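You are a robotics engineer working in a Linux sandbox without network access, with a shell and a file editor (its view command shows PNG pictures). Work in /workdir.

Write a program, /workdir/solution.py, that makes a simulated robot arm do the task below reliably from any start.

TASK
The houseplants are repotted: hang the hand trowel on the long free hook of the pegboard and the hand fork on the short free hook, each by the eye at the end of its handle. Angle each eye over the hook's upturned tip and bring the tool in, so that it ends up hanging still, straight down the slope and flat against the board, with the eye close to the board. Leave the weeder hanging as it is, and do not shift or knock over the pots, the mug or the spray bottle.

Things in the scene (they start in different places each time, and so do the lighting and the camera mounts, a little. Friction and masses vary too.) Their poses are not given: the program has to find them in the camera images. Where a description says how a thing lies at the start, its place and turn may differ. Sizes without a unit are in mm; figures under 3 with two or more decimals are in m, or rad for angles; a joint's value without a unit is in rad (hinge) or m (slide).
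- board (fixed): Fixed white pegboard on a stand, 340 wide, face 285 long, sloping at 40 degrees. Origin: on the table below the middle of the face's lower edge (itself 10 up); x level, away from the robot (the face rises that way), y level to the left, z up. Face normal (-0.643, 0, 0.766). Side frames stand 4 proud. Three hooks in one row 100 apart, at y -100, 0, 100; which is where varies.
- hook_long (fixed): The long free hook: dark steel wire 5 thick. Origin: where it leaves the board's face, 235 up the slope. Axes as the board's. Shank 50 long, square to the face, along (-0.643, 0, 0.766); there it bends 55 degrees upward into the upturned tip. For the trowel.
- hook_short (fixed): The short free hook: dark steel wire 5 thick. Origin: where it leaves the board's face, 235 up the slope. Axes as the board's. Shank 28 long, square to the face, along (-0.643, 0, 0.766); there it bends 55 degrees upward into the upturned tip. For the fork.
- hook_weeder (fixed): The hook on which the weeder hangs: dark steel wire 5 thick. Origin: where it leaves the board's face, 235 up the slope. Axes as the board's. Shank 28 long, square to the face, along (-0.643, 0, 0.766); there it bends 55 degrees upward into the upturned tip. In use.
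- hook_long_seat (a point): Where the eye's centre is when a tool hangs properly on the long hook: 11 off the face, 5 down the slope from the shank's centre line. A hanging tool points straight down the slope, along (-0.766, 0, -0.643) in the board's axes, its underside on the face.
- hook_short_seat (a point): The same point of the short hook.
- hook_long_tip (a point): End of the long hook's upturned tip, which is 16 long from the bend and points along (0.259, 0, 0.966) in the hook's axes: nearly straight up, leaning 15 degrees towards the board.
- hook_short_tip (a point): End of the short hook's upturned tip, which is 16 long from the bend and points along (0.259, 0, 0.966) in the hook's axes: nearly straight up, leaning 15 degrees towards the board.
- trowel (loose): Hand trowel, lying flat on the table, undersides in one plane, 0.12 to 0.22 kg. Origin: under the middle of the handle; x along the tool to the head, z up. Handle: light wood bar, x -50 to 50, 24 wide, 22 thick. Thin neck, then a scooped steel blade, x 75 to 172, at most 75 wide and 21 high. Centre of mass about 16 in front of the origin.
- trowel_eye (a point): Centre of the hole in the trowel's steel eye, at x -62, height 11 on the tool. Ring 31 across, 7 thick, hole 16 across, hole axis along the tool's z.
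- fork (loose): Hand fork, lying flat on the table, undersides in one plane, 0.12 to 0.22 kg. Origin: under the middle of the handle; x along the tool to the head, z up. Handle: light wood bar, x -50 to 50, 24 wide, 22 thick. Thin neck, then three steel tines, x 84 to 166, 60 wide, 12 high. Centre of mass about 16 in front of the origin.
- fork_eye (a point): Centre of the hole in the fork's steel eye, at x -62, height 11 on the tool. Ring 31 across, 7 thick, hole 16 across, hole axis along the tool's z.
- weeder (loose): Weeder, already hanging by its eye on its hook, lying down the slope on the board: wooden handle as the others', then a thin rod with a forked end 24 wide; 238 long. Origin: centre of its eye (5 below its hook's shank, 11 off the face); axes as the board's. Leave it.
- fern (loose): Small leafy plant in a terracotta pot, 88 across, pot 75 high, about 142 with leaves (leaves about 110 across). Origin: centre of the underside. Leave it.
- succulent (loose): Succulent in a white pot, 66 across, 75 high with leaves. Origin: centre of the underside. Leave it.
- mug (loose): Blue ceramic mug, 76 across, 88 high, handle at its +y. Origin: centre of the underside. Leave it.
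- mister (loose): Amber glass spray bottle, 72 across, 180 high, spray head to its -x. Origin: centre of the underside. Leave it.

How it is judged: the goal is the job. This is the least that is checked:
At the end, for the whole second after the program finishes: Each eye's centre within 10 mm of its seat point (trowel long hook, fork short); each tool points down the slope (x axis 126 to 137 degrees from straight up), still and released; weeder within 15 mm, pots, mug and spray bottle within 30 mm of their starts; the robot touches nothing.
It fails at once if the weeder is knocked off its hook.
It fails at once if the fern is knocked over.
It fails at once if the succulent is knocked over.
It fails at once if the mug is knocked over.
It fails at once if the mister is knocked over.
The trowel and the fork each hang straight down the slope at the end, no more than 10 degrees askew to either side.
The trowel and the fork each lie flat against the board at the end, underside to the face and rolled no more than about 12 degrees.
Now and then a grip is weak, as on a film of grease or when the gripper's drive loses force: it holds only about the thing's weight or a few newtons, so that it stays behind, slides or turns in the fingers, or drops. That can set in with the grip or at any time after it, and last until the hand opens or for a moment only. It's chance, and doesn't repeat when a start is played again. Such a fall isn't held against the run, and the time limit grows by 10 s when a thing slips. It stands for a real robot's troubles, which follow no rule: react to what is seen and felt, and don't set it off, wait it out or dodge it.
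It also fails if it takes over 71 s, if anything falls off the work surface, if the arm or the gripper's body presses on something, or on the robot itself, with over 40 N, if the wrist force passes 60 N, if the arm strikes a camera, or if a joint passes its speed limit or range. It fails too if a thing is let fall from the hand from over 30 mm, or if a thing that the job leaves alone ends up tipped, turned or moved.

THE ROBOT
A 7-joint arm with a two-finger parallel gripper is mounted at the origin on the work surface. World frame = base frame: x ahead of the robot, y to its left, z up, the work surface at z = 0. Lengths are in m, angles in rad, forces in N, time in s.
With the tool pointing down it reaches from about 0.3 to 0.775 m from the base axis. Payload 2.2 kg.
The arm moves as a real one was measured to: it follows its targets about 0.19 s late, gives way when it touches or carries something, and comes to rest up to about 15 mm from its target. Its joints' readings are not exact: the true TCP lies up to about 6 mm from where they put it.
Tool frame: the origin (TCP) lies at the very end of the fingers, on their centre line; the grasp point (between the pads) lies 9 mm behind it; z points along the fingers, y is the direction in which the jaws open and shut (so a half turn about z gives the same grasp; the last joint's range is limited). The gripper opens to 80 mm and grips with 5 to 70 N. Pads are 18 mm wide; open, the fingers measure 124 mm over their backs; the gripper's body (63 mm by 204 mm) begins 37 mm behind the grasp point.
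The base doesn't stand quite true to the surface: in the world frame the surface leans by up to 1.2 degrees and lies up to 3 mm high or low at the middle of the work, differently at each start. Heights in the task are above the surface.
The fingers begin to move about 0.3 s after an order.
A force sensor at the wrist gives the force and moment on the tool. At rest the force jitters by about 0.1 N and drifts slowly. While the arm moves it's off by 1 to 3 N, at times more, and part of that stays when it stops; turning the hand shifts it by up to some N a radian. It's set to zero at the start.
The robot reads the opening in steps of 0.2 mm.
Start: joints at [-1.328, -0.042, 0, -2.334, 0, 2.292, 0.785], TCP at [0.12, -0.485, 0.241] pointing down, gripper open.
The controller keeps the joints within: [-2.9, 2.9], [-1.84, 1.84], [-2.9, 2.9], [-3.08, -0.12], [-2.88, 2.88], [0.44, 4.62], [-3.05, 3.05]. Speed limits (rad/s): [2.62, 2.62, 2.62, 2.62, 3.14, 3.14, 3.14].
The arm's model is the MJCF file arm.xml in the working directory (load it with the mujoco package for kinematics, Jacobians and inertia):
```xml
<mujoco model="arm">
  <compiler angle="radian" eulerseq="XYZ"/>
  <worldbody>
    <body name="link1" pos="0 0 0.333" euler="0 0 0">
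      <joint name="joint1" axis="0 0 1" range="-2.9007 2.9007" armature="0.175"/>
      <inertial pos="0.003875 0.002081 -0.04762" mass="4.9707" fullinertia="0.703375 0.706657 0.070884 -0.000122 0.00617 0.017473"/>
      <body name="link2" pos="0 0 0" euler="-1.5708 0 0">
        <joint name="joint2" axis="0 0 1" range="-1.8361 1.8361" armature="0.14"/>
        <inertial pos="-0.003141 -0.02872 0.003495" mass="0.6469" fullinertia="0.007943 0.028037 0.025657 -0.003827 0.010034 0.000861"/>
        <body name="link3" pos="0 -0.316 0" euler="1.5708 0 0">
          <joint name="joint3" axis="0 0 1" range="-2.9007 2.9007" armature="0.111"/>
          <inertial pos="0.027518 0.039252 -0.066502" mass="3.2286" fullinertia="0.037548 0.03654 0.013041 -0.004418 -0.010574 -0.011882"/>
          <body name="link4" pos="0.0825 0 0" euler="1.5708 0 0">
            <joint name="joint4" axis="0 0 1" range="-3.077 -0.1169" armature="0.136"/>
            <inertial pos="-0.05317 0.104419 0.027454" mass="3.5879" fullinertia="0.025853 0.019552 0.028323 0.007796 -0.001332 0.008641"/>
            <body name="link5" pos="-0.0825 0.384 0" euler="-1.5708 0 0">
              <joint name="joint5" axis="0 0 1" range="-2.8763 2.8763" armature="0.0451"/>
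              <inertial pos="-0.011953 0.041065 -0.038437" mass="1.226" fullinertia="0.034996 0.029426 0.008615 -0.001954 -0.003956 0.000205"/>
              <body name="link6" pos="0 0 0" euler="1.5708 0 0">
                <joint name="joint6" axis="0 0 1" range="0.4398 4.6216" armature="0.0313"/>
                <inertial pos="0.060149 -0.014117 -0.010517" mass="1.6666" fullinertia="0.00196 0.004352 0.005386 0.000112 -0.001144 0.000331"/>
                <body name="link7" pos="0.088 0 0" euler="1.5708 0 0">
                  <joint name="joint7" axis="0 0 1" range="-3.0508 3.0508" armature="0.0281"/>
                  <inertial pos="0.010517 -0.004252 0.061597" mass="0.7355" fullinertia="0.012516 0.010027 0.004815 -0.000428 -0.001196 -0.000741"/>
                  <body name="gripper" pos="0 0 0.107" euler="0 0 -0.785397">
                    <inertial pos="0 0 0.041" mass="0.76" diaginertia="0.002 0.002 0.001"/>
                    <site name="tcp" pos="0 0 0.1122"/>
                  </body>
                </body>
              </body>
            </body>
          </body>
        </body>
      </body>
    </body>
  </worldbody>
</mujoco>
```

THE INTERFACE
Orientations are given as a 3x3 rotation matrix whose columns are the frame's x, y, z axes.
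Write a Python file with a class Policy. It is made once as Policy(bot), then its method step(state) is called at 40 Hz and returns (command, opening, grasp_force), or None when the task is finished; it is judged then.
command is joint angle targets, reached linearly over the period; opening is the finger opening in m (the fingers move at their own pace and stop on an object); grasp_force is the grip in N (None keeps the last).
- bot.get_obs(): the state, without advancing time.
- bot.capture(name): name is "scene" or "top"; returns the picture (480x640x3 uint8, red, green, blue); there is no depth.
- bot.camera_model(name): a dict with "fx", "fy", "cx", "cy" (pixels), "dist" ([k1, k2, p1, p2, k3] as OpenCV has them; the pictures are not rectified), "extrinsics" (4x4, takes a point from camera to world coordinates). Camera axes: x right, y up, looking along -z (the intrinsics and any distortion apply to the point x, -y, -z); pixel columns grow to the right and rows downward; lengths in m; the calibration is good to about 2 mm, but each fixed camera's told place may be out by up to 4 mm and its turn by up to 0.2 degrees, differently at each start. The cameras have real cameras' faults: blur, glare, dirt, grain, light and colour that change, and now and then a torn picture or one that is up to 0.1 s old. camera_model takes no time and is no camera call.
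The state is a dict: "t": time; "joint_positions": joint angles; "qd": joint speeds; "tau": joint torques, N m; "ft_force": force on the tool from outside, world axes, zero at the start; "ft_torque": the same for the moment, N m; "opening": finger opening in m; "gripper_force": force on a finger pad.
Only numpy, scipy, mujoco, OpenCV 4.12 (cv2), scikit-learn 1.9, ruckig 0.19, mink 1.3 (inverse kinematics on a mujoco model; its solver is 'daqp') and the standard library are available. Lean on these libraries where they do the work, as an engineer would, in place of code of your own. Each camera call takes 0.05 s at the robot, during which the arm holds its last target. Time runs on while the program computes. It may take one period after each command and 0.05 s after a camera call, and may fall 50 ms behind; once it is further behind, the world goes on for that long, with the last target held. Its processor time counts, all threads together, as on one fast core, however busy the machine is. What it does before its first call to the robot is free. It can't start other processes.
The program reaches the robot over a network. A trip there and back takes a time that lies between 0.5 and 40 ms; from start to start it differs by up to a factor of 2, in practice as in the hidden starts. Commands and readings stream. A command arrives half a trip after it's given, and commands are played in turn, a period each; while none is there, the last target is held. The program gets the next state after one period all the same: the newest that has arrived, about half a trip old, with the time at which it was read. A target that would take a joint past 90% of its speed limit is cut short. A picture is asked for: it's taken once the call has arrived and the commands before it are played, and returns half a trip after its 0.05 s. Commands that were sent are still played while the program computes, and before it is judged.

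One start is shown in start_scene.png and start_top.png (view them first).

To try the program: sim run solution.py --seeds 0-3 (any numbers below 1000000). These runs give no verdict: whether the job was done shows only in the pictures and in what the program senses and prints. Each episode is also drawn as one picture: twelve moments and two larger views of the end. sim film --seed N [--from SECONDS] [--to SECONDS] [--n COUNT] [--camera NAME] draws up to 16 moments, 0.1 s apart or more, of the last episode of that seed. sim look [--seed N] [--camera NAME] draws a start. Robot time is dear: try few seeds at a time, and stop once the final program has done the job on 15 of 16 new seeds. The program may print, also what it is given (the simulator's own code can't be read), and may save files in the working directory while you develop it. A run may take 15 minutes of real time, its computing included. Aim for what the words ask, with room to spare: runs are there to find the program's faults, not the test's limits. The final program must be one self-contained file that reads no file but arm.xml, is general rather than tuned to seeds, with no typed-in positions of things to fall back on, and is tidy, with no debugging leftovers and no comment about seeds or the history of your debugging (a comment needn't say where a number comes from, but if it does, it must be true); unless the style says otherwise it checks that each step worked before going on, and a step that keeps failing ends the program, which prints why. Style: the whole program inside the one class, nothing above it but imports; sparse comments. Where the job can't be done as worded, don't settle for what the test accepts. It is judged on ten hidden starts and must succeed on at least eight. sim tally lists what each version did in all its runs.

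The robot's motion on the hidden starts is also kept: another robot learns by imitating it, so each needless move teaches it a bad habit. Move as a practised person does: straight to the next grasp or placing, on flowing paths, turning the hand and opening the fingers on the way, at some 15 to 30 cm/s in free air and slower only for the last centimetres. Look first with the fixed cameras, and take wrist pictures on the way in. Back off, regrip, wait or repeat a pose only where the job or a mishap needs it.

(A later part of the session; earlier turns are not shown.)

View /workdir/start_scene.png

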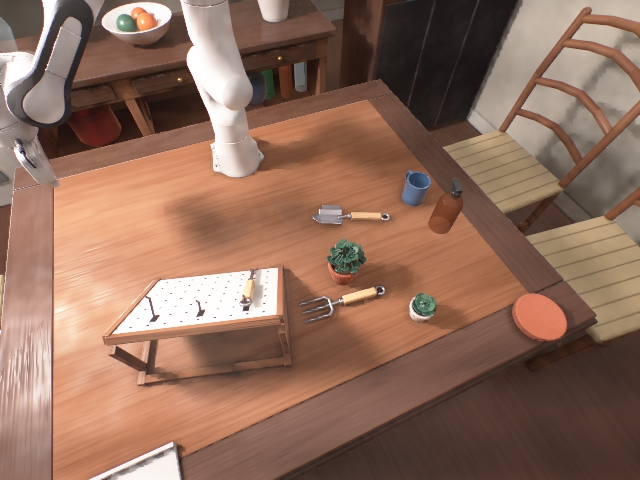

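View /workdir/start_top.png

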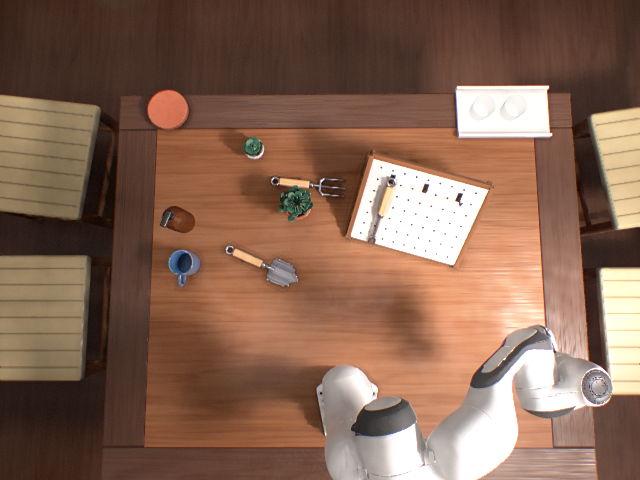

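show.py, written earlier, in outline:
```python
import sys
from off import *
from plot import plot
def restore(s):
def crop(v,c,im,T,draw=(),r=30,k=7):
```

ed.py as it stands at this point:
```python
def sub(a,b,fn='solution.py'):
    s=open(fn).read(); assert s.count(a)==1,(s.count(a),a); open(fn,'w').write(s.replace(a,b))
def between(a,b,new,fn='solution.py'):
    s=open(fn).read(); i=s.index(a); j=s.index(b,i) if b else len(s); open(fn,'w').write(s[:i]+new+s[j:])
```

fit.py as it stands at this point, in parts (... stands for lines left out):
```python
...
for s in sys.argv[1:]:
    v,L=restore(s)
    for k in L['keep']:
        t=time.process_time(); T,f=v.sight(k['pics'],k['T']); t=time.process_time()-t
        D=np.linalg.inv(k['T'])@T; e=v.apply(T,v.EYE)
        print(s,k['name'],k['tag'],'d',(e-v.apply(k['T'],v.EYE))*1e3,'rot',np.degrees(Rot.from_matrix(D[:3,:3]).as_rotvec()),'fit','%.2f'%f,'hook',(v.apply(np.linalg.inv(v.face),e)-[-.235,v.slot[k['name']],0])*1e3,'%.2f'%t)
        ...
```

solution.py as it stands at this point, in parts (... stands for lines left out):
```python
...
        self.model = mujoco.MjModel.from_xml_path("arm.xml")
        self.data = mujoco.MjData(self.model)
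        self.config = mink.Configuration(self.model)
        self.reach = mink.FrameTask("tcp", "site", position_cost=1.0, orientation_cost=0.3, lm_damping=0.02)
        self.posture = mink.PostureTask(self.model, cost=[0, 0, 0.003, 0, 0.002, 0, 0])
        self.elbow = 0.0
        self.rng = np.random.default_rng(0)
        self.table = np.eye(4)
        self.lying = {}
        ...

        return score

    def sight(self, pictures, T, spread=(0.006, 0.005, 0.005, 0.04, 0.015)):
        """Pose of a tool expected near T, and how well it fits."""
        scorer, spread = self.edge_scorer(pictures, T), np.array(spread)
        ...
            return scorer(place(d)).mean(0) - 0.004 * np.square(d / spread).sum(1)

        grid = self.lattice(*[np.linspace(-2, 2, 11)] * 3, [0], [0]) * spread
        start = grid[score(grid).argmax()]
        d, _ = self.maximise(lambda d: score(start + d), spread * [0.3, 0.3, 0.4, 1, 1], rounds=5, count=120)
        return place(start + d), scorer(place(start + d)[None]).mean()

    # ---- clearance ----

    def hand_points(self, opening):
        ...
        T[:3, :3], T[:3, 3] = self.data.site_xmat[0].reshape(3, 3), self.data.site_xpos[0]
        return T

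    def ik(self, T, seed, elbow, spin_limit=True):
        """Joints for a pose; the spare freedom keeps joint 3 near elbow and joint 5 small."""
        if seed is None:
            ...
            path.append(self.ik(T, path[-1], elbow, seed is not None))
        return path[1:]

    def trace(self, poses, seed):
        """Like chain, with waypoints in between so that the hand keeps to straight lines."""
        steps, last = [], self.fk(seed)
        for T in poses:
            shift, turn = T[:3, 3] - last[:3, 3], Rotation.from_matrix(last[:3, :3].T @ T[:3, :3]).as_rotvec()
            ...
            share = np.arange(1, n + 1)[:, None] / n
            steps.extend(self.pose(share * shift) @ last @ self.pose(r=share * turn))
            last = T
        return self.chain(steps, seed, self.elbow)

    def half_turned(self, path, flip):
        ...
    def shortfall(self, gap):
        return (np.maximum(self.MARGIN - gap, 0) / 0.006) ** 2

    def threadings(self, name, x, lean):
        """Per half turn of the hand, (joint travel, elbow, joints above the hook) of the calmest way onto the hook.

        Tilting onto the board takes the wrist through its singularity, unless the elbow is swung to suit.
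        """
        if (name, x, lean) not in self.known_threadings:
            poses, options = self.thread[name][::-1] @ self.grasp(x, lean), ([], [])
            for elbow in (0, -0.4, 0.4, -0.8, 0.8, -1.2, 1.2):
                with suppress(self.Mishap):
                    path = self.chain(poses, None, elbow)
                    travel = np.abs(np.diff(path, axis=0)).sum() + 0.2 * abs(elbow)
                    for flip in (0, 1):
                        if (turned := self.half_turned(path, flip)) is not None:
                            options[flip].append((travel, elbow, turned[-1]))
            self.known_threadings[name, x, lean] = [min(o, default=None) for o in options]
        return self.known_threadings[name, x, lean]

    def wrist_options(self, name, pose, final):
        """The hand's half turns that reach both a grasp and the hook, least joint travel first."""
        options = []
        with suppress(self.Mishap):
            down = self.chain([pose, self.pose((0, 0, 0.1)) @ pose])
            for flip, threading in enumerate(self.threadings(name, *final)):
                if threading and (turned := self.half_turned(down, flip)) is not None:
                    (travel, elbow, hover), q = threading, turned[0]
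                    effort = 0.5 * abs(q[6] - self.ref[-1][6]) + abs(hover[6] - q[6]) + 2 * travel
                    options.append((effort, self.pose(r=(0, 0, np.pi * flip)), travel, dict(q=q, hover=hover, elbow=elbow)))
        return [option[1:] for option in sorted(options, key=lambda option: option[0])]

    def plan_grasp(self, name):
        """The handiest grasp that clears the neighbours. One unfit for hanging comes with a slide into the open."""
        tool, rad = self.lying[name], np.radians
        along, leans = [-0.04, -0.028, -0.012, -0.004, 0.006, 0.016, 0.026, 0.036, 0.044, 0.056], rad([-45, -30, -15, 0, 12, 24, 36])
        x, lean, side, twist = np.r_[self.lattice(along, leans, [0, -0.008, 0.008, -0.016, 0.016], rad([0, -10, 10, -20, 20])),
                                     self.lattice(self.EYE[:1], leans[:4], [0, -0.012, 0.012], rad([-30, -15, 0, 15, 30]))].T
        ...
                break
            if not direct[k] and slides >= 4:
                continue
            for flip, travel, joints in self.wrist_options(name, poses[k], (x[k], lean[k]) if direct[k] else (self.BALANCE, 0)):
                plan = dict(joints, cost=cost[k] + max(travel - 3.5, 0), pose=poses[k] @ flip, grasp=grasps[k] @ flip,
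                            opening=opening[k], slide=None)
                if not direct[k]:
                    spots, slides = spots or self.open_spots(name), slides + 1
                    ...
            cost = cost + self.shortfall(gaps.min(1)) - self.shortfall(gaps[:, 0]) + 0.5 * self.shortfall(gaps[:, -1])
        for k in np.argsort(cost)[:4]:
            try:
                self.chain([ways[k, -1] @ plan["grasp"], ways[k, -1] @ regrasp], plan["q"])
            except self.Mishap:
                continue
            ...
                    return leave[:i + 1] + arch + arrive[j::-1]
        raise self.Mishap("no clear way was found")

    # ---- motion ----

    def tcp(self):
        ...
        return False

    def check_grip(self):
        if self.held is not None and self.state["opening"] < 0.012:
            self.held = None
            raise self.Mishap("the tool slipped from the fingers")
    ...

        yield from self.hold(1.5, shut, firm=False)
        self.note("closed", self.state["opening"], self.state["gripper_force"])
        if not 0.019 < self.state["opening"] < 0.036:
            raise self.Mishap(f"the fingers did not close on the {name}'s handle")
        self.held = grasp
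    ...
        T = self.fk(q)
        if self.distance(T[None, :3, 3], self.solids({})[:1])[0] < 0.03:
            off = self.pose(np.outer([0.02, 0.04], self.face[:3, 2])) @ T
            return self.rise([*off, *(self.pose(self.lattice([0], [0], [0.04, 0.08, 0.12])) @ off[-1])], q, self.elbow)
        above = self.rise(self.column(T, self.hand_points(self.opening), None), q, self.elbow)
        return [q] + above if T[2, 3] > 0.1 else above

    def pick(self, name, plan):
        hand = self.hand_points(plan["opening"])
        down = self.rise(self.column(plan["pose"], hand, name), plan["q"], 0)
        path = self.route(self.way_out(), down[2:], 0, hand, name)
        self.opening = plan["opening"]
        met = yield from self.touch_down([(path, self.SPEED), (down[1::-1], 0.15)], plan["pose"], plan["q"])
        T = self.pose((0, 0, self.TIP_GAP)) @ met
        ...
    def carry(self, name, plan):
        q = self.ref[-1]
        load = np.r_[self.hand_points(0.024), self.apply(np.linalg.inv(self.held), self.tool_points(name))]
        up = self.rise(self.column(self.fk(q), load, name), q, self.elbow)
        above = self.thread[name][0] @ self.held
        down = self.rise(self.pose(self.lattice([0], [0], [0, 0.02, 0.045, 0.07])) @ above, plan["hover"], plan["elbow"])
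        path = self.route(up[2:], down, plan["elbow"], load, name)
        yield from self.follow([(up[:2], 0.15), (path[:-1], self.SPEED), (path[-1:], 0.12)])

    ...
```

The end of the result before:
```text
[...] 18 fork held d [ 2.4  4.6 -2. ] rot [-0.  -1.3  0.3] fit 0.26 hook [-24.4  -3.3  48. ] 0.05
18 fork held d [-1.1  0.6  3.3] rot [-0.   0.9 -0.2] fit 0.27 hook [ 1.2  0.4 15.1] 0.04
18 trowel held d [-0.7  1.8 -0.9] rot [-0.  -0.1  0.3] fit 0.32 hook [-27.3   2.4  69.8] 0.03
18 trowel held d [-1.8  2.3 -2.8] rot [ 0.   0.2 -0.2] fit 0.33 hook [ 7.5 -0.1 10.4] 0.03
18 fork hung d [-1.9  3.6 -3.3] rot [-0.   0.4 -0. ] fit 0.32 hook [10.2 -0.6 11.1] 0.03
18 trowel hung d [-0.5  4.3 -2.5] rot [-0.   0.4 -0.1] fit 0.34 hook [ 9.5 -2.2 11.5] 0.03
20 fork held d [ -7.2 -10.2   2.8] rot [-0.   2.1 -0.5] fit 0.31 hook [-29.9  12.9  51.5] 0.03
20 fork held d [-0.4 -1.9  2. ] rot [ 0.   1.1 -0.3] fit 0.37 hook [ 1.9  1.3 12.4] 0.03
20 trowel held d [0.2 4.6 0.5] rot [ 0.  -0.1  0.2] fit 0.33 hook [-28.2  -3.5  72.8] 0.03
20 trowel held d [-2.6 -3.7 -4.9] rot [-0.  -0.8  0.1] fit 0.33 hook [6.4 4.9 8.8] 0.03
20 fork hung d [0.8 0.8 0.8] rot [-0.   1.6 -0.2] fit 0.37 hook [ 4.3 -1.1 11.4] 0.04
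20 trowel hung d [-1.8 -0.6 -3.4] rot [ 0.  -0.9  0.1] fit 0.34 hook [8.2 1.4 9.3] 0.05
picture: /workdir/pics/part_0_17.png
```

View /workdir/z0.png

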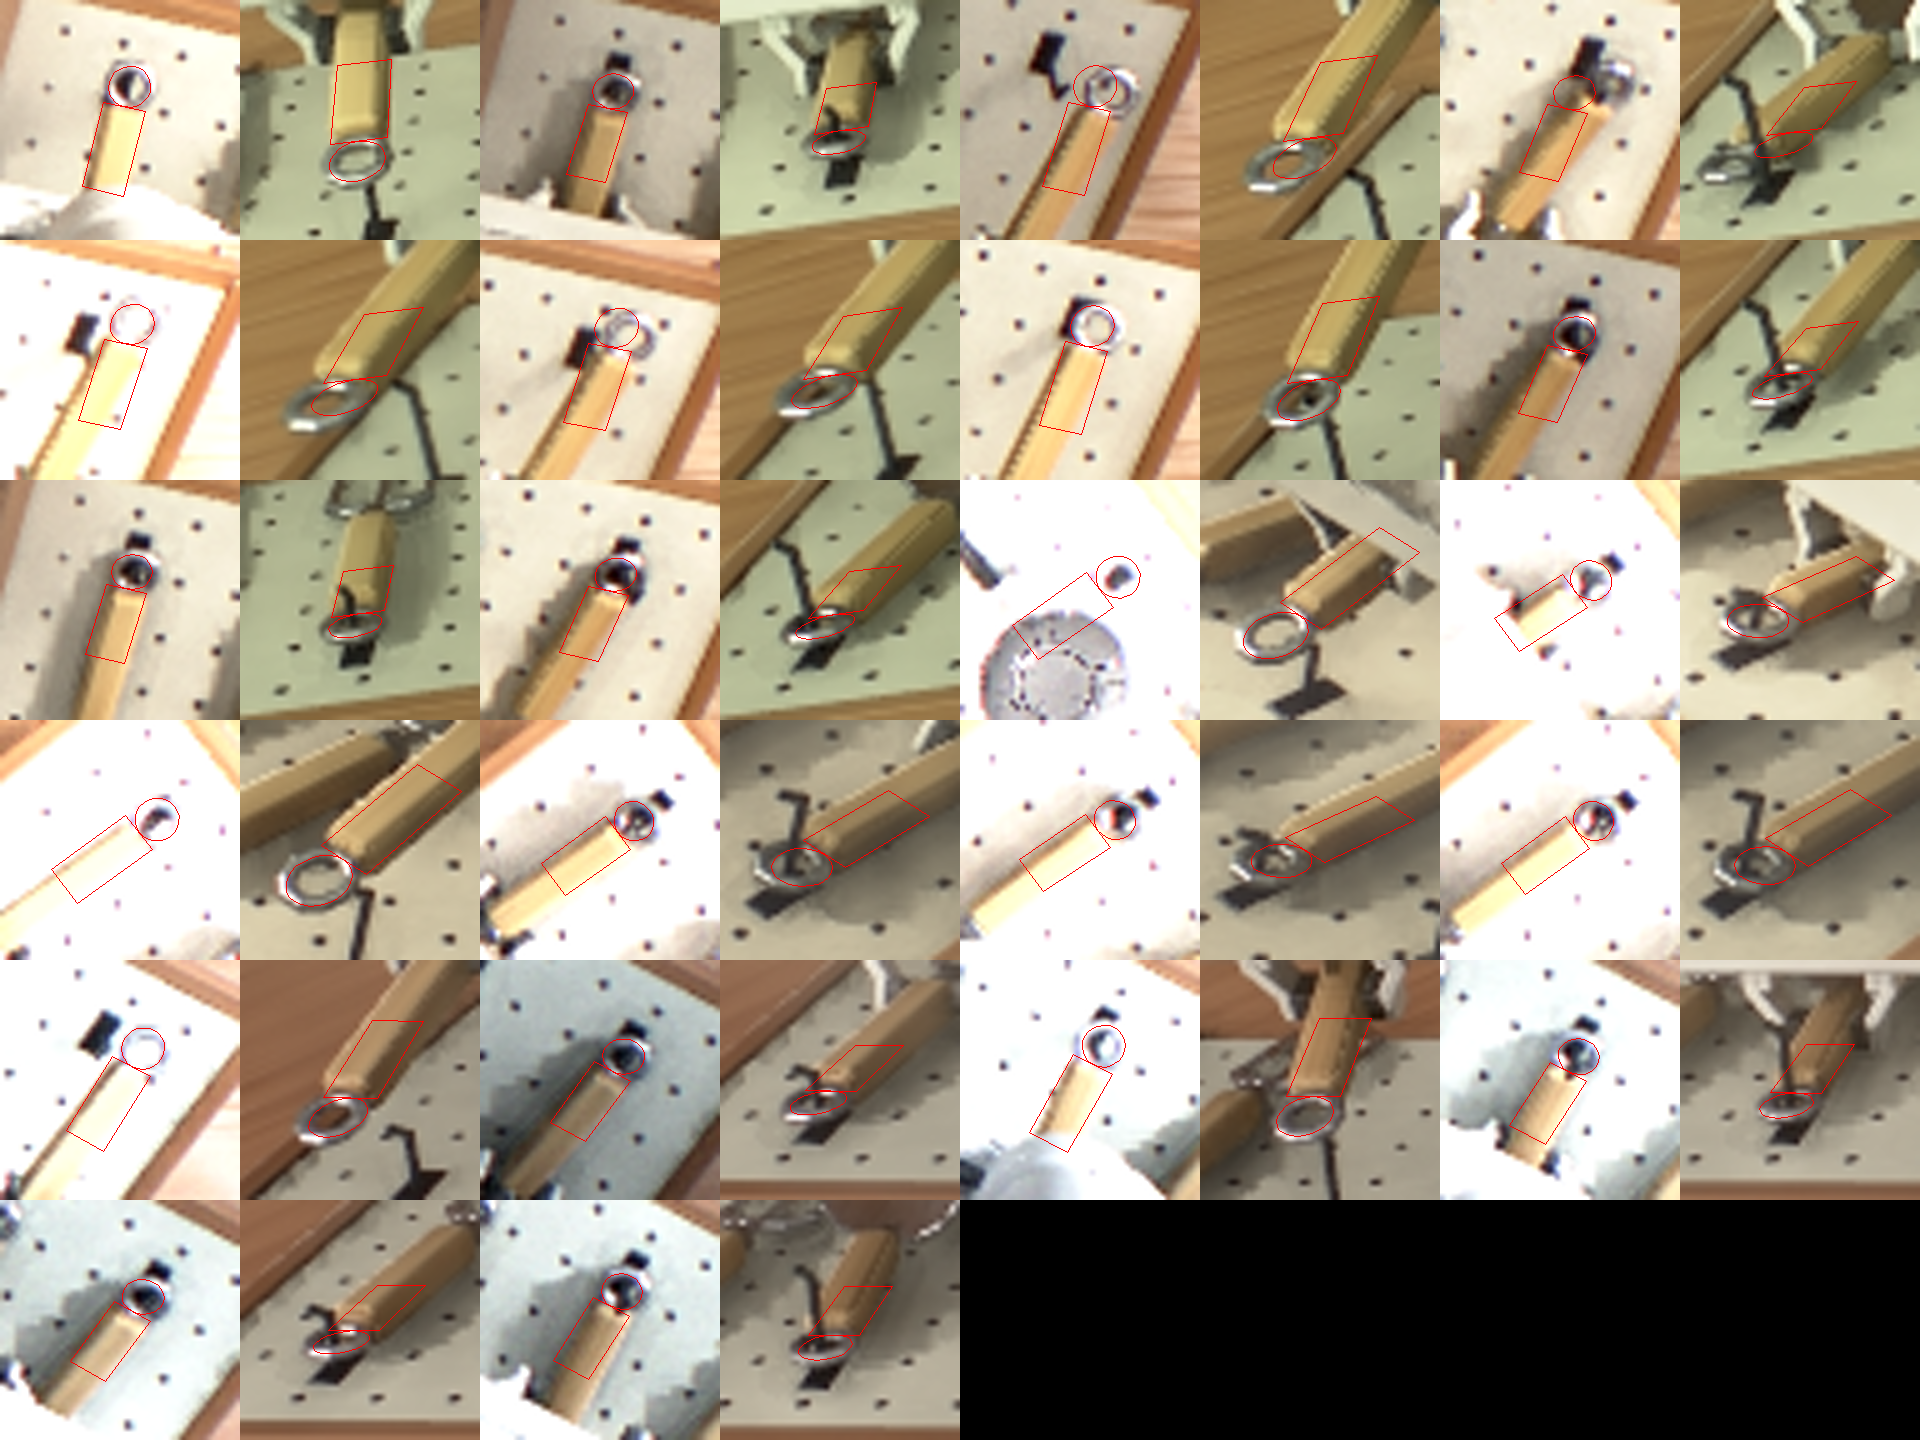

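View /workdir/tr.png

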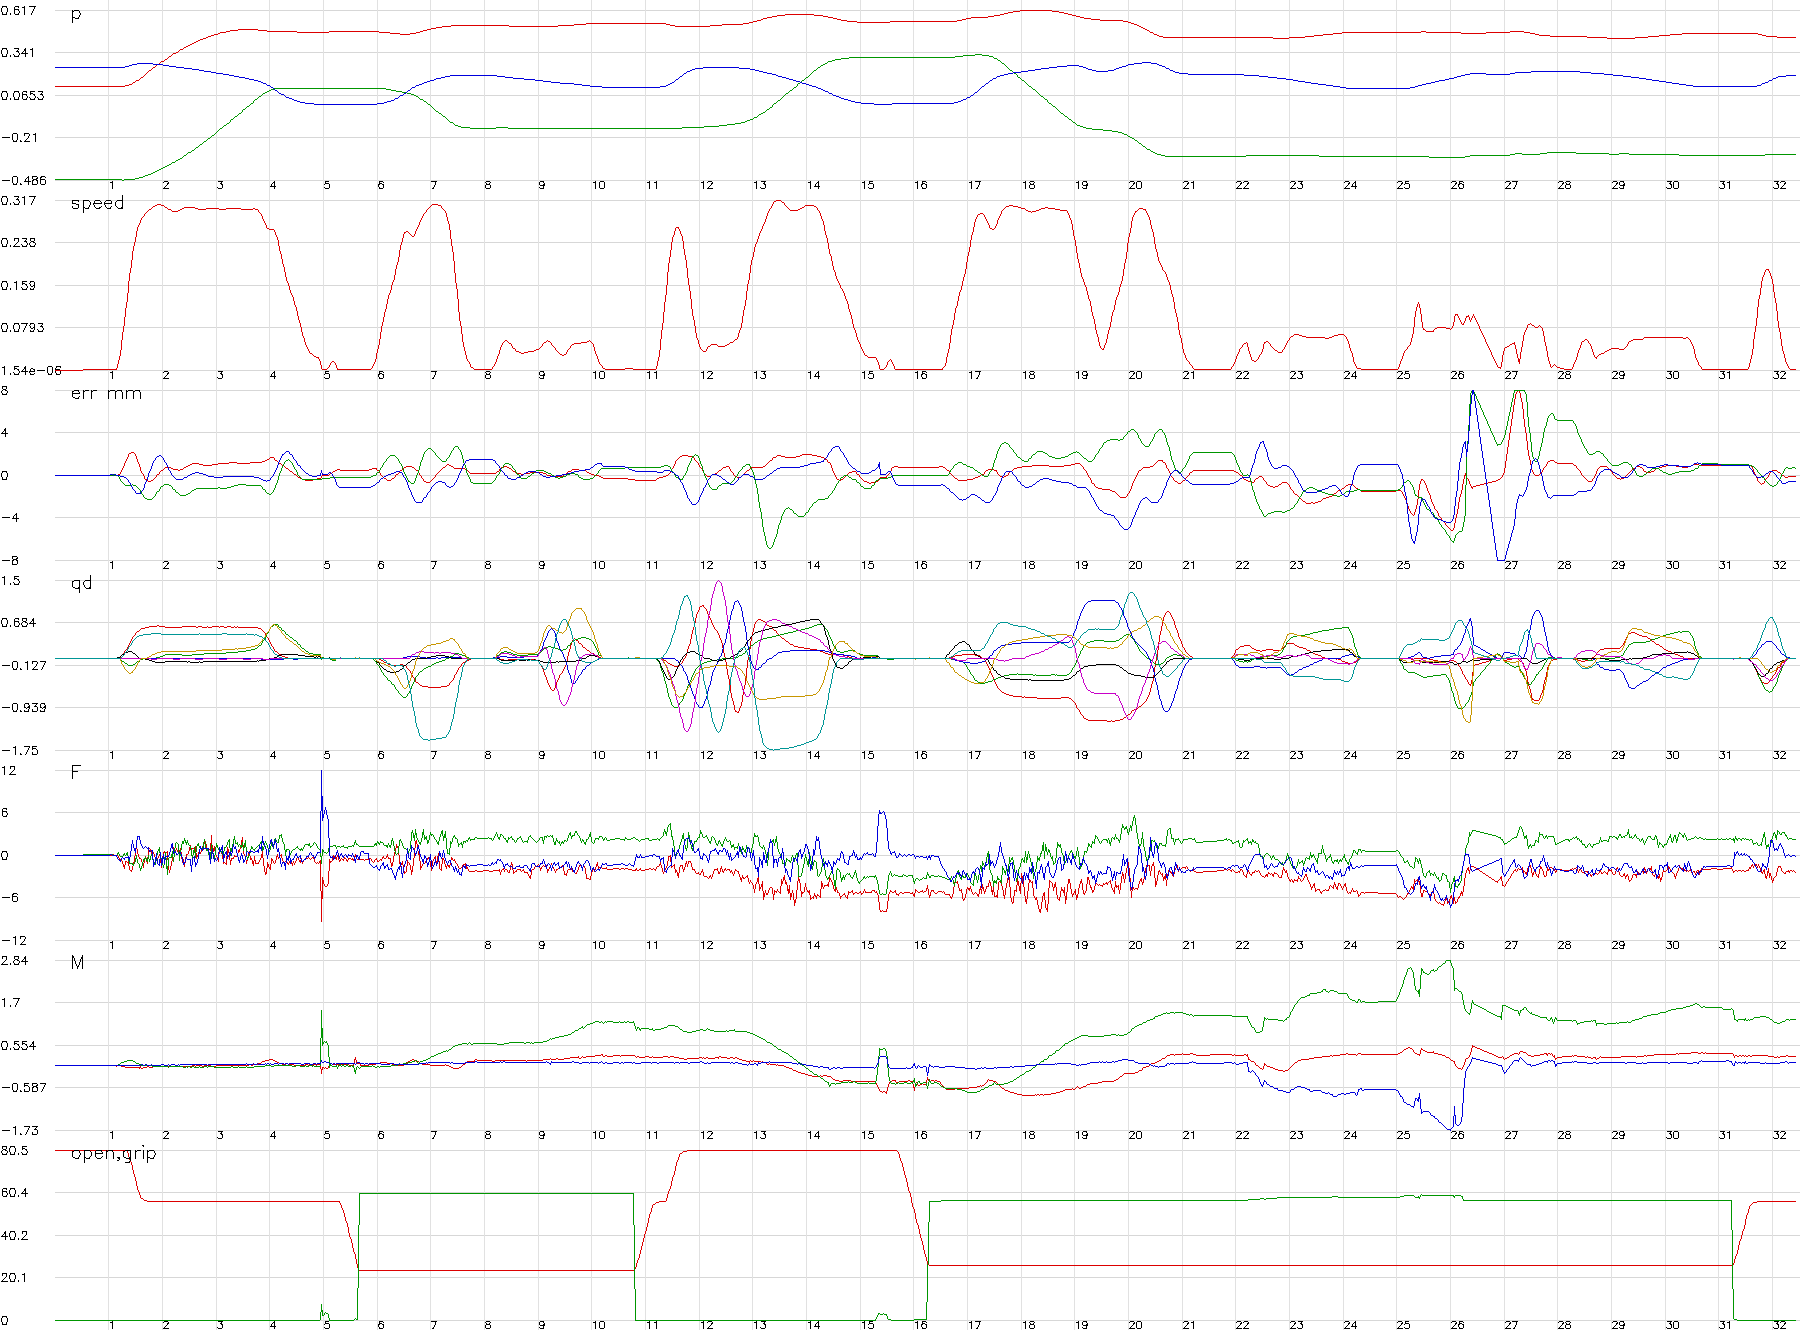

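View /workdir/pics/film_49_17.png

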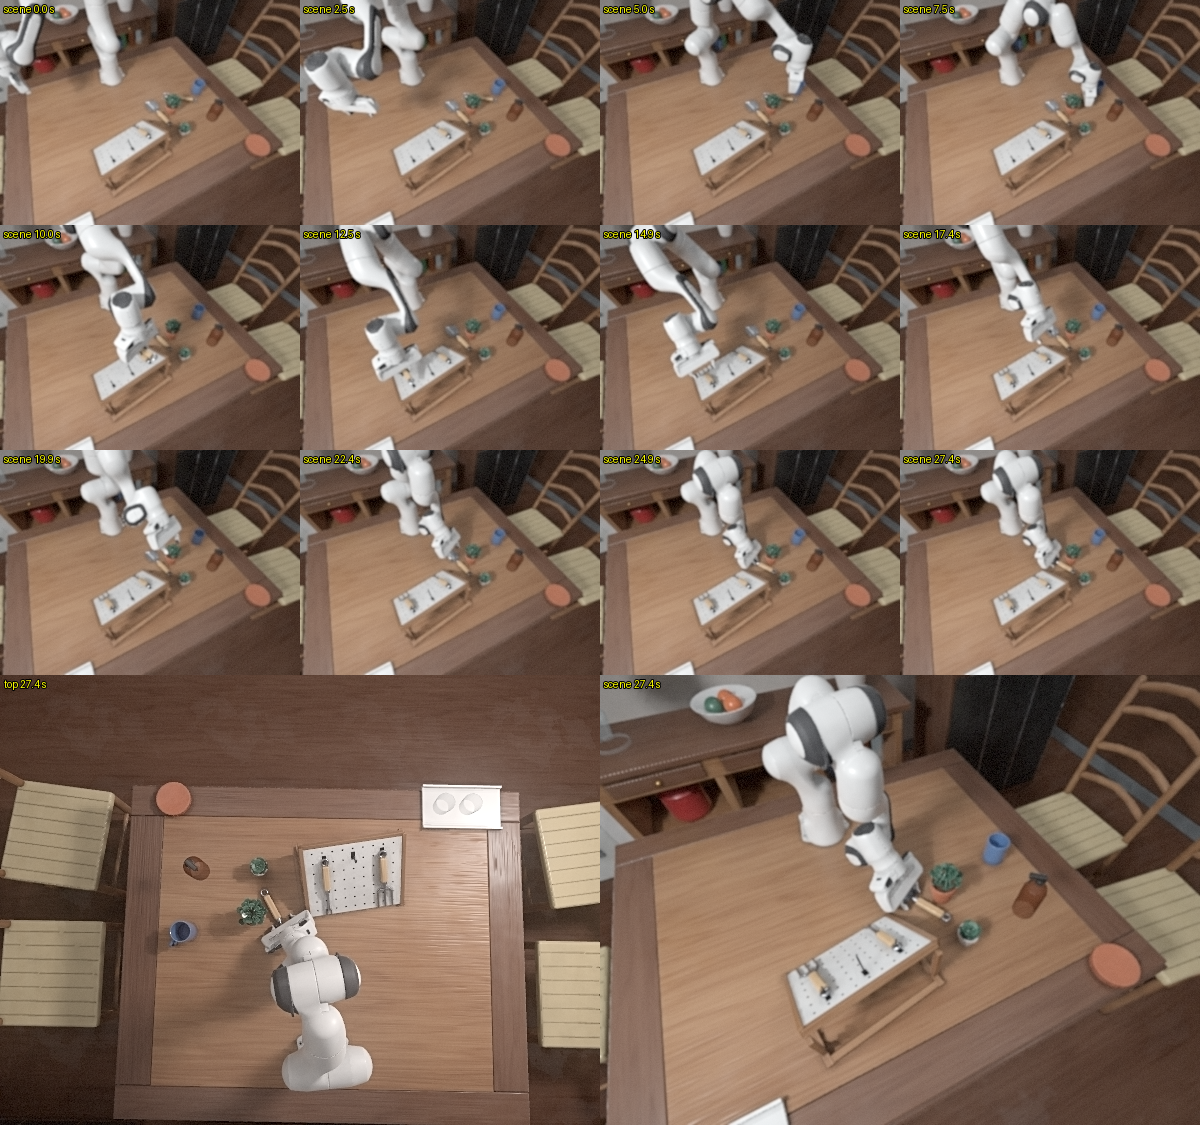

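```bash
cd /workdir; python - <<'E'
from show import *
for s in(16,17,18,19,20,23):
    v,L=restore(s); o=np.array([x[0]['opening'] for x in L['steps']])*1e3; g=np.array([x[0]['gripper_force'] for x in L['steps']])
    print(s,[round(k['t'],1) for k in L['keep']],[round(float(o[np.argmin([abs(x[0]['t']-k['t']) for x in L['steps']])]),1) for k in L['keep']])
    if s==17: print(o[-75:].round(1),g[-75::5].round())
E
python - <<'E'
from ed import *
between('        self.reach = mink','        self.rng =','''        self.exact = mink.FrameTask("tcp", "site", position_cost=1.0, orientation_cost=0.3, lm_damping=0.02)
        self.posture = mink.PostureTask(self.model, cost=[0, 0, 0.003, 0, 0.002, 0, 0])
        # Along a path the hand may roll a little, which spares the wrist fast swings near its singularity.
        self.loose = mink.FrameTask("tcp", "site", position_cost=1.0, orientation_cost=[0.05, 0.2, 0.2])
        self.calm = mink.PostureTask(self.model, cost=0.01)
''')
sub('        self.elbow = 0.0\n','')
between('    def ik(self','    def trace','''    def solve(self, T, seed, frame, posture, target):
        self.config.update(np.array(seed, float))
        frame.set_target(mink.SE3.from_matrix(T))
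        posture.set_target(target)
        for _ in range(30):
            move = mink.solve_ik(self.config, [frame, posture], 1.0, "daqp", damping=4e-6, limits=[])
            self.config.integrate_inplace(move / max(1, np.abs(move).max() / 0.4), 1.0)
            if np.abs(move).max() < 0.005:
                break
        q = self.config.q
        miss = np.abs(self.fk(q) - T)
        if miss[:3, 3].max() > 0.002 or miss.max() > 0.15 or np.any(((q < self.Q_LOW) | (q > self.Q_HIGH))[:6]):
            self.note("ik", q, miss.max())
            raise self.Mishap("a pose is out of reach")
        return q

    def ik(self, T, elbow=0.0):
        """Joints for a pose, with joint 3 near elbow. Joint 7 is left for half_turned to bring into its range."""
        bearing = np.arctan2(T[1, 3], T[0, 3])
        tilt = T[:2, 2] @ [np.cos(bearing), np.sin(bearing)]
        seed = [bearing - elbow, 0.2, elbow, -2.3, 0, 2.5 + tilt, bearing - np.arctan2(T[0, 1], -T[1, 1]) + np.pi / 4]
        return self.solve(T, seed, self.exact, self.posture, np.eye(7)[2] * elbow)

    def chain(self, poses, q, spin_limit=True):
        """Joints for poses in turn, each near the one before."""
        path = []
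        for T in poses:
            q = self.solve(T, q, self.loose, self.calm, q)
            if spin_limit and abs(q[6]) > self.Q_HIGH[6]:
                raise self.Mishap("the wrist cannot turn far enough")
            path.append(q)
        return path

''')
sub('def trace(self, poses, seed):','def trace(self, poses, q, spin_limit=True):')
sub('steps, last = [], self.fk(seed)','steps, last = [], self.fk(q)')
sub('return self.chain(steps, seed, self.elbow)','return self.chain(steps, q, spin_limit)')
between('    def threadings','    def plan_grasp','''    def threadings(self, name, x, lean):
        """Per half turn of the hand, the effort and first joints of the calmest way onto the hook.

        Tilting onto the board takes the wrist through its singularity, unless the elbow is swung to suit.
        """
        if (name, x, lean) not in self.known_threadings:
            poses, options = self.thread[name] @ self.grasp(x, lean), ([], [])
            for elbow in (0, -0.35, 0.35, -0.7, 0.7, -1.1, 1.1):
                with suppress(self.Mishap):
                    path = [self.ik(poses[0], elbow)]
                    path += self.trace(poses[1:], path[0], spin_limit=False)
                    roll = np.abs(self.fk(path[-1]) - poses[-1]).max()
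                    effort = np.abs(np.diff(path, axis=0)).sum() + 0.3 * abs(elbow) + 40 * roll
                    for flip in (0, 1):
                        if (turned := self.half_turned(path, flip)) is not None:
                            options[flip].append((effort, elbow, turned[0]))
            self.known_threadings[name, x, lean] = [min(o, default=None) for o in options]
        return self.known_threadings[name, x, lean]

    def wrist_options(self, name, pose, final):
        """The hand's half turns that reach both a grasp and the hook, least joint travel first."""
        options = []
        with suppress(self.Mishap):
            down = [self.ik(pose)]
            down += self.trace([self.pose((0, 0, 0.1)) @ pose], down[0], spin_limit=False)
            for flip, threading in enumerate(self.threadings(name, *final)):
                if threading and (turned := self.half_turned(down, flip)) is not None:
                    (effort, _, hover), q = threading, turned[0]
                    travel = 0.5 * abs(q[6] - self.ref[-1][6]) + abs(hover[6] - q[6]) + 2 * effort
                    options.append((travel, self.pose(r=(0, 0, np.pi * flip)), effort, q, hover))
        return [option[1:] for option in sorted(options, key=lambda option: option[0])]

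''')
sub('for flip, travel, joints in','for flip, effort, q, hover in')
sub('''dict(joints, cost=cost[k] + max(travel - 3.5, 0), pose=poses[k] @ flip, grasp=grasps[k] @ flip,
                            opening''','''dict(cost=cost[k] + max(effort - 3.5, 0), pose=poses[k] @ flip, grasp=grasps[k] @ flip,
                            q=q, hover=hover, opening''')
sub('self.chain([ways[k, -1] @ plan["grasp"], ways[k, -1] @ regrasp], plan["q"])','self.trace([ways[k, -1] @ plan["grasp"], ways[k, -1] @ regrasp], plan["q"])')
between('    def rise','    # ---- motion','''    def rise(self, poses, q):
        """Joints for as many of the rising poses as are within reach."""
        path = self.chain(poses[:1], q)
        with suppress(self.Mishap):
            for T in poses[1:]:
                path += self.chain([T], path[-1])
        return path

    def route(self, leave, arrive, points, ignore):
        """Joins two rising columns of joints by the lowest arch about the base that stays clear."""
        u = np.linspace(0, 1, 21)[:, None]
        ease = 3 * u ** 2 - 2 * u ** 3
        options = []
        for i, j in sorted(product(range(len(leave)), range(len(arrive))), key=sum):
            seeds = leave[i] + ease * (arrive[j] - leave[i])
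            poses = np.array([self.fk(q) for q in seeds])
            x, y, z = poses[[0, -1], :3, 3].T
            a, b = np.c_[np.hypot(x, y), np.arctan2(y, x), z]
            radius, bearing, height = (a + ease * (b - a)).T
            lift = 0.15 * np.linalg.norm(poses[0, :3, 3] - poses[-1, :3, 3]) * np.sqrt(u * (1 - u))[:, 0]
            poses[:, :3, 3] = np.c_[radius * np.cos(bearing), radius * np.sin(bearing), height + lift]
            gaps = self.clearance(poses, points, ignore)
            gone, left = (np.linalg.norm(poses[:, :3, 3] - end[:3, 3], axis=1) for end in poses[[0, -1]])
            need = np.minimum(np.minimum(gaps[0] + 0.15 * gone, gaps[-1] + 0.15 * left), self.MARGIN + 0.012) - 0.003
            options.append((min((gaps - np.maximum(need, 0.004)).min(), 0), i, j, poses, seeds))
            if options[-1][0] == 0:
                break
        for spare, i, j, poses, seeds in sorted(options, key=lambda option: -option[0])[:3]:
            self.note("route", len(options), spare, i, j)
            if spare > -0.025:
                with suppress(self.Mishap):
                    arch = [self.solve(T, q, self.loose, self.stay, q) for T, q in zip(poses[1:-1], seeds[1:])]
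                    return leave[:i + 1] + arch + arrive[j::-1]
        raise self.Mishap("no clear way was found")

''')
sub('self.loose, self.stay, q','self.loose, self.calm, q')
s=open('solution.py').read()
for a,b in(('@ off[-1])], q, self.elbow)','@ off[-1])], q)'),('None), q, self.elbow)','None), q)'),('plan["q"], 0)','plan["q"])'),('down[2:], 0, hand','down[2:], hand'),('name), q, self.elbow)','name), q)'),(', plan["hover"], plan["elbow"])',', plan["hover"])'),('down, plan["elbow"], load','down, load'),('["opening"] < 0.012','["opening"] < 0.004'),('0.019 < self.state["opening"] < 0.036','0.006 < self.state["opening"] < 0.036')):
    assert a in s,a; s=s.replace(a,b)
open('solution.py','w').write(s)
between('    def sight(','    # ---- clearance','''    def sight(self, pictures, T, pivot, spread):
        """Pose and fit of a tool expected at T, give or take spread: x, y, z, and pitch and yaw about the pivot."""
        scorer, spread = self.edge_scorer(pictures, T), np.array(spread)

        def place(d):
            return T @ self.pose(d[..., :3] + pivot, d[..., [3, 3, 4]] * [0, 1, 1]) @ self.pose(-pivot)

        def score(d):
            return scorer(place(d)).mean(0) - 0.004 * np.square(d / spread).sum(1)

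        steps = np.array([0.003, 0.003, 0.003, 1, 0.06])
        grid = self.lattice(*[np.arange(-n, n + 1) for n in np.rint(2 * spread / steps)]) * steps
        starts = grid[np.argsort(-score(grid))[:40]]
        start = starts[:3].mean(0) if np.ptp(starts[:3, :3], axis=0).max() < 0.004 else starts[0]
        # Refined about the eye, where the picture pins the tool best.
        T, pivot, spread = place(start), self.EYE, np.array([0.01, 0.01, 0.01, spread[3], 0.1])
        d, _ = self.maximise(score, [0.0018, 0.0018, 0.0025, spread[3], 0.04], rounds=5, count=120)
        return place(d), scorer(place(d)[None]).mean()

''')
sub('''        starts = grid[np.argsort(-score(grid))[:40]]
        start = starts[:3].mean(0) if np.ptp(starts[:3, :3], axis=0).max() < 0.004 else starts[0]
''','        start = grid[score(grid).argmax()]\n')
sub("v.sight(k['pics'],k['T'])","v.sight(k['pics'],k['T'],*((v.EYE,(.004,.004,.003,.03,.09)) if k['held'] is None else (v.apply(k['held'],np.array([0,0,-.009])),(.006,.005,.005,.04,.1))))",'fit.py')
E
python fit.py 23 20 17 19
```

View /workdir/z.png

```text
16 [11.6, 13.8, 22.2, 25.0, 26.5, 26.5] [23.6, 23.6, 23.6, 23.6, 55.9, 55.9]
17 [11.4, 13.8, 25.9] [23.9, 23.9, 55.9]
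[54.3 51.9 49.4 46.8 44.5 41.9 39.3 36.7 34.4 31.8 29.2 26.9 24.3 22.
 21.1 20.8 20.6 20.6 20.6 20.6 20.6 16.8 11.9  7.3  7.3  7.5  7.7  7.7
  7.7  7.7  7.7  7.7  7.7  7.7  7.7  7.7  7.7  7.7  7.7  7.7  7.7  7.7
  7.7  7.7  7.7  7.7  7.7  7.7  8.4  9.8 11.7 13.8 16.1 18.5 20.8 23.4
 25.7 28.3 30.9 33.2 35.8 38.1 40.5 43.1 45.6 48.2 50.8 52.9 54.1 55.
 55.5 55.7 55.7 55.9 55.9] [ 0.  0.  0. 58. 58.  8.  6.  6.  6.  6.  0.  1.  3.  0.  0.]
18 [8.8, 11.2, 21.7, 24.5, 26.0, 26.0] [23.6, 23.6, 23.6, 23.6, 55.9, 55.9]
19 [12.2, 14.8, 27.3, 29.5, 31.1, 31.1] [23.6, 23.6, 23.6, 23.6, 55.9, 55.9]
20 [10.5, 13.3, 24.7, 27.4, 28.9, 28.9] [24.3, 24.3, 24.3, 24.3, 55.9, 55.9]
23 [8.0, 10.5, 21.4, 24.6, 26.6, 27.2, 28.1, 30.9, 32.4, 32.4] [23.6, 23.6, 25.7, 25.7, 25.7, 25.7, 25.7, 25.7, 55.9, 55.9]
23 fork held d [-2.1  3.1 -2.6] rot [ 0.  -0.6  0.2] fit 0.40 hook [-26.9  -1.6  49.4] 0.05
23 fork held d [-1.5 -0.6  1.6] rot [0.  0.1 0.3] fit 0.37 hook [ 3.8  0.4 13. ] 0.05
23 trowel held d [ -7.4 -11.3   1.8] rot [ 0.   1.9 -0.3] fit 0.27 hook [-26.1   9.9  74.2] 0.05
23 trowel held d [-9.5  6.1 -8.7] rot [0.  0.3 0.1] fit 0.30 hook [18.  -2.1 11.8] 0.04
23 trowel held d [  5.3 -12.8  -2.1] rot [-0.   1.4 -0.1] fit 0.27 hook [-51.1   2.2  72. ] 0.04
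23 trowel held d [ 1.  -5.  -0.5] rot [-0.   2.1 -0.6] fit 0.30 hook [-52.3  -6.1  65.2] 0.04
23 trowel held d [5.5 3.3 2.3] rot [-0.   2.6 -0.8] fit 0.36 hook [-33.3 -10.5  67. ] 0.04
23 trowel held d [-2.1 -2.5  1.8] rot [ 0.   1.1 -0.5] fit 0.32 hook [ 2.9  1.5 12.5] 0.04
23 fork hung d [-0.2 -0.2 -1. ] rot [ 0.  -0.1  0.2] fit 0.38 hook [ 5.8  0.2 10.4] 0.03
23 trowel hung d [ 0.1  2.1 -1.9] rot [-0.   2.4 -0.6] fit 0.32 hook [ 6.4 -2.1  9.8] 0.03
20 fork held d [ -7.2 -10.2   2.8] rot [-0.   2.1 -0.5] fit 0.31 hook [-29.9  12.9  51.5] 0.05
20 fork held d [-0.4 -1.9  2. ] rot [ 0.   1.1 -0.3] fit 0.37 hook [ 1.9  1.3 12.4] 0.05
20 trowel held d [0.2 4.6 0.5] rot [ 0.  -0.1  0.2] fit 0.33 hook [-28.2  -3.5  72.8] 0.04
20 trowel held d [-2.6 -3.7 -4.9] rot [-0.  -0.8  0.1] fit 0.33 hook [6.4 4.9 8.8] 0.05
20 fork hung d [0.8 0.8 0.8] rot [-0.   1.6 -0.2] fit 0.37 hook [ 4.3 -1.1 11.4] 0.05
20 trowel hung d [-1.8 -0.6 -3.4] rot [ 0.  -0.9  0.1] fit 0.34 hook [8.2 1.4 9.3] 0.04
17 fork held d [-6.8  7.3 -5.9] rot [-0.   0.5  0.6] fit 0.38 hook [-20.9 -10.4  47. ] 0.04
17 fork held d [-1.8 -1.6  1.3] rot [-0.  -0.3  0.5] fit 0.34 hook [ 4.2  1.3 12.7] 0.05
Traceback (most recent call last):
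  File "<stdin>", line 8, in <module>
  File "/workdir/ed.py", line 2, in sub
    s=open(fn).read(); assert s.count(a)==1,(s.count(a),a); open(fn,'w').write(s.replace(a,b))
                              ^^^^^^^^^^^^^
AssertionError: (0, '        self.elbow = 0.0\n')
Traceback (most recent call last):
  File "/workdir/fit.py", line 9, in <module>
    print(s,k['name'],k['tag'],'d',(e-v.apply(k['T'],v.EYE))*1e3,'rot',np.degrees(Rot.from_matrix(D[:3,:3]).as_rotvec()),'fit','%.2f'%f,'hook',(v.apply(np.linalg.inv(v.face),e)-[-.235,v.slot[k['name']],0])*1e3,'%.2f'%t)
                                                                                                                                                                                        ~~~~~~^^^^^^^^^^^
KeyError: ''
```

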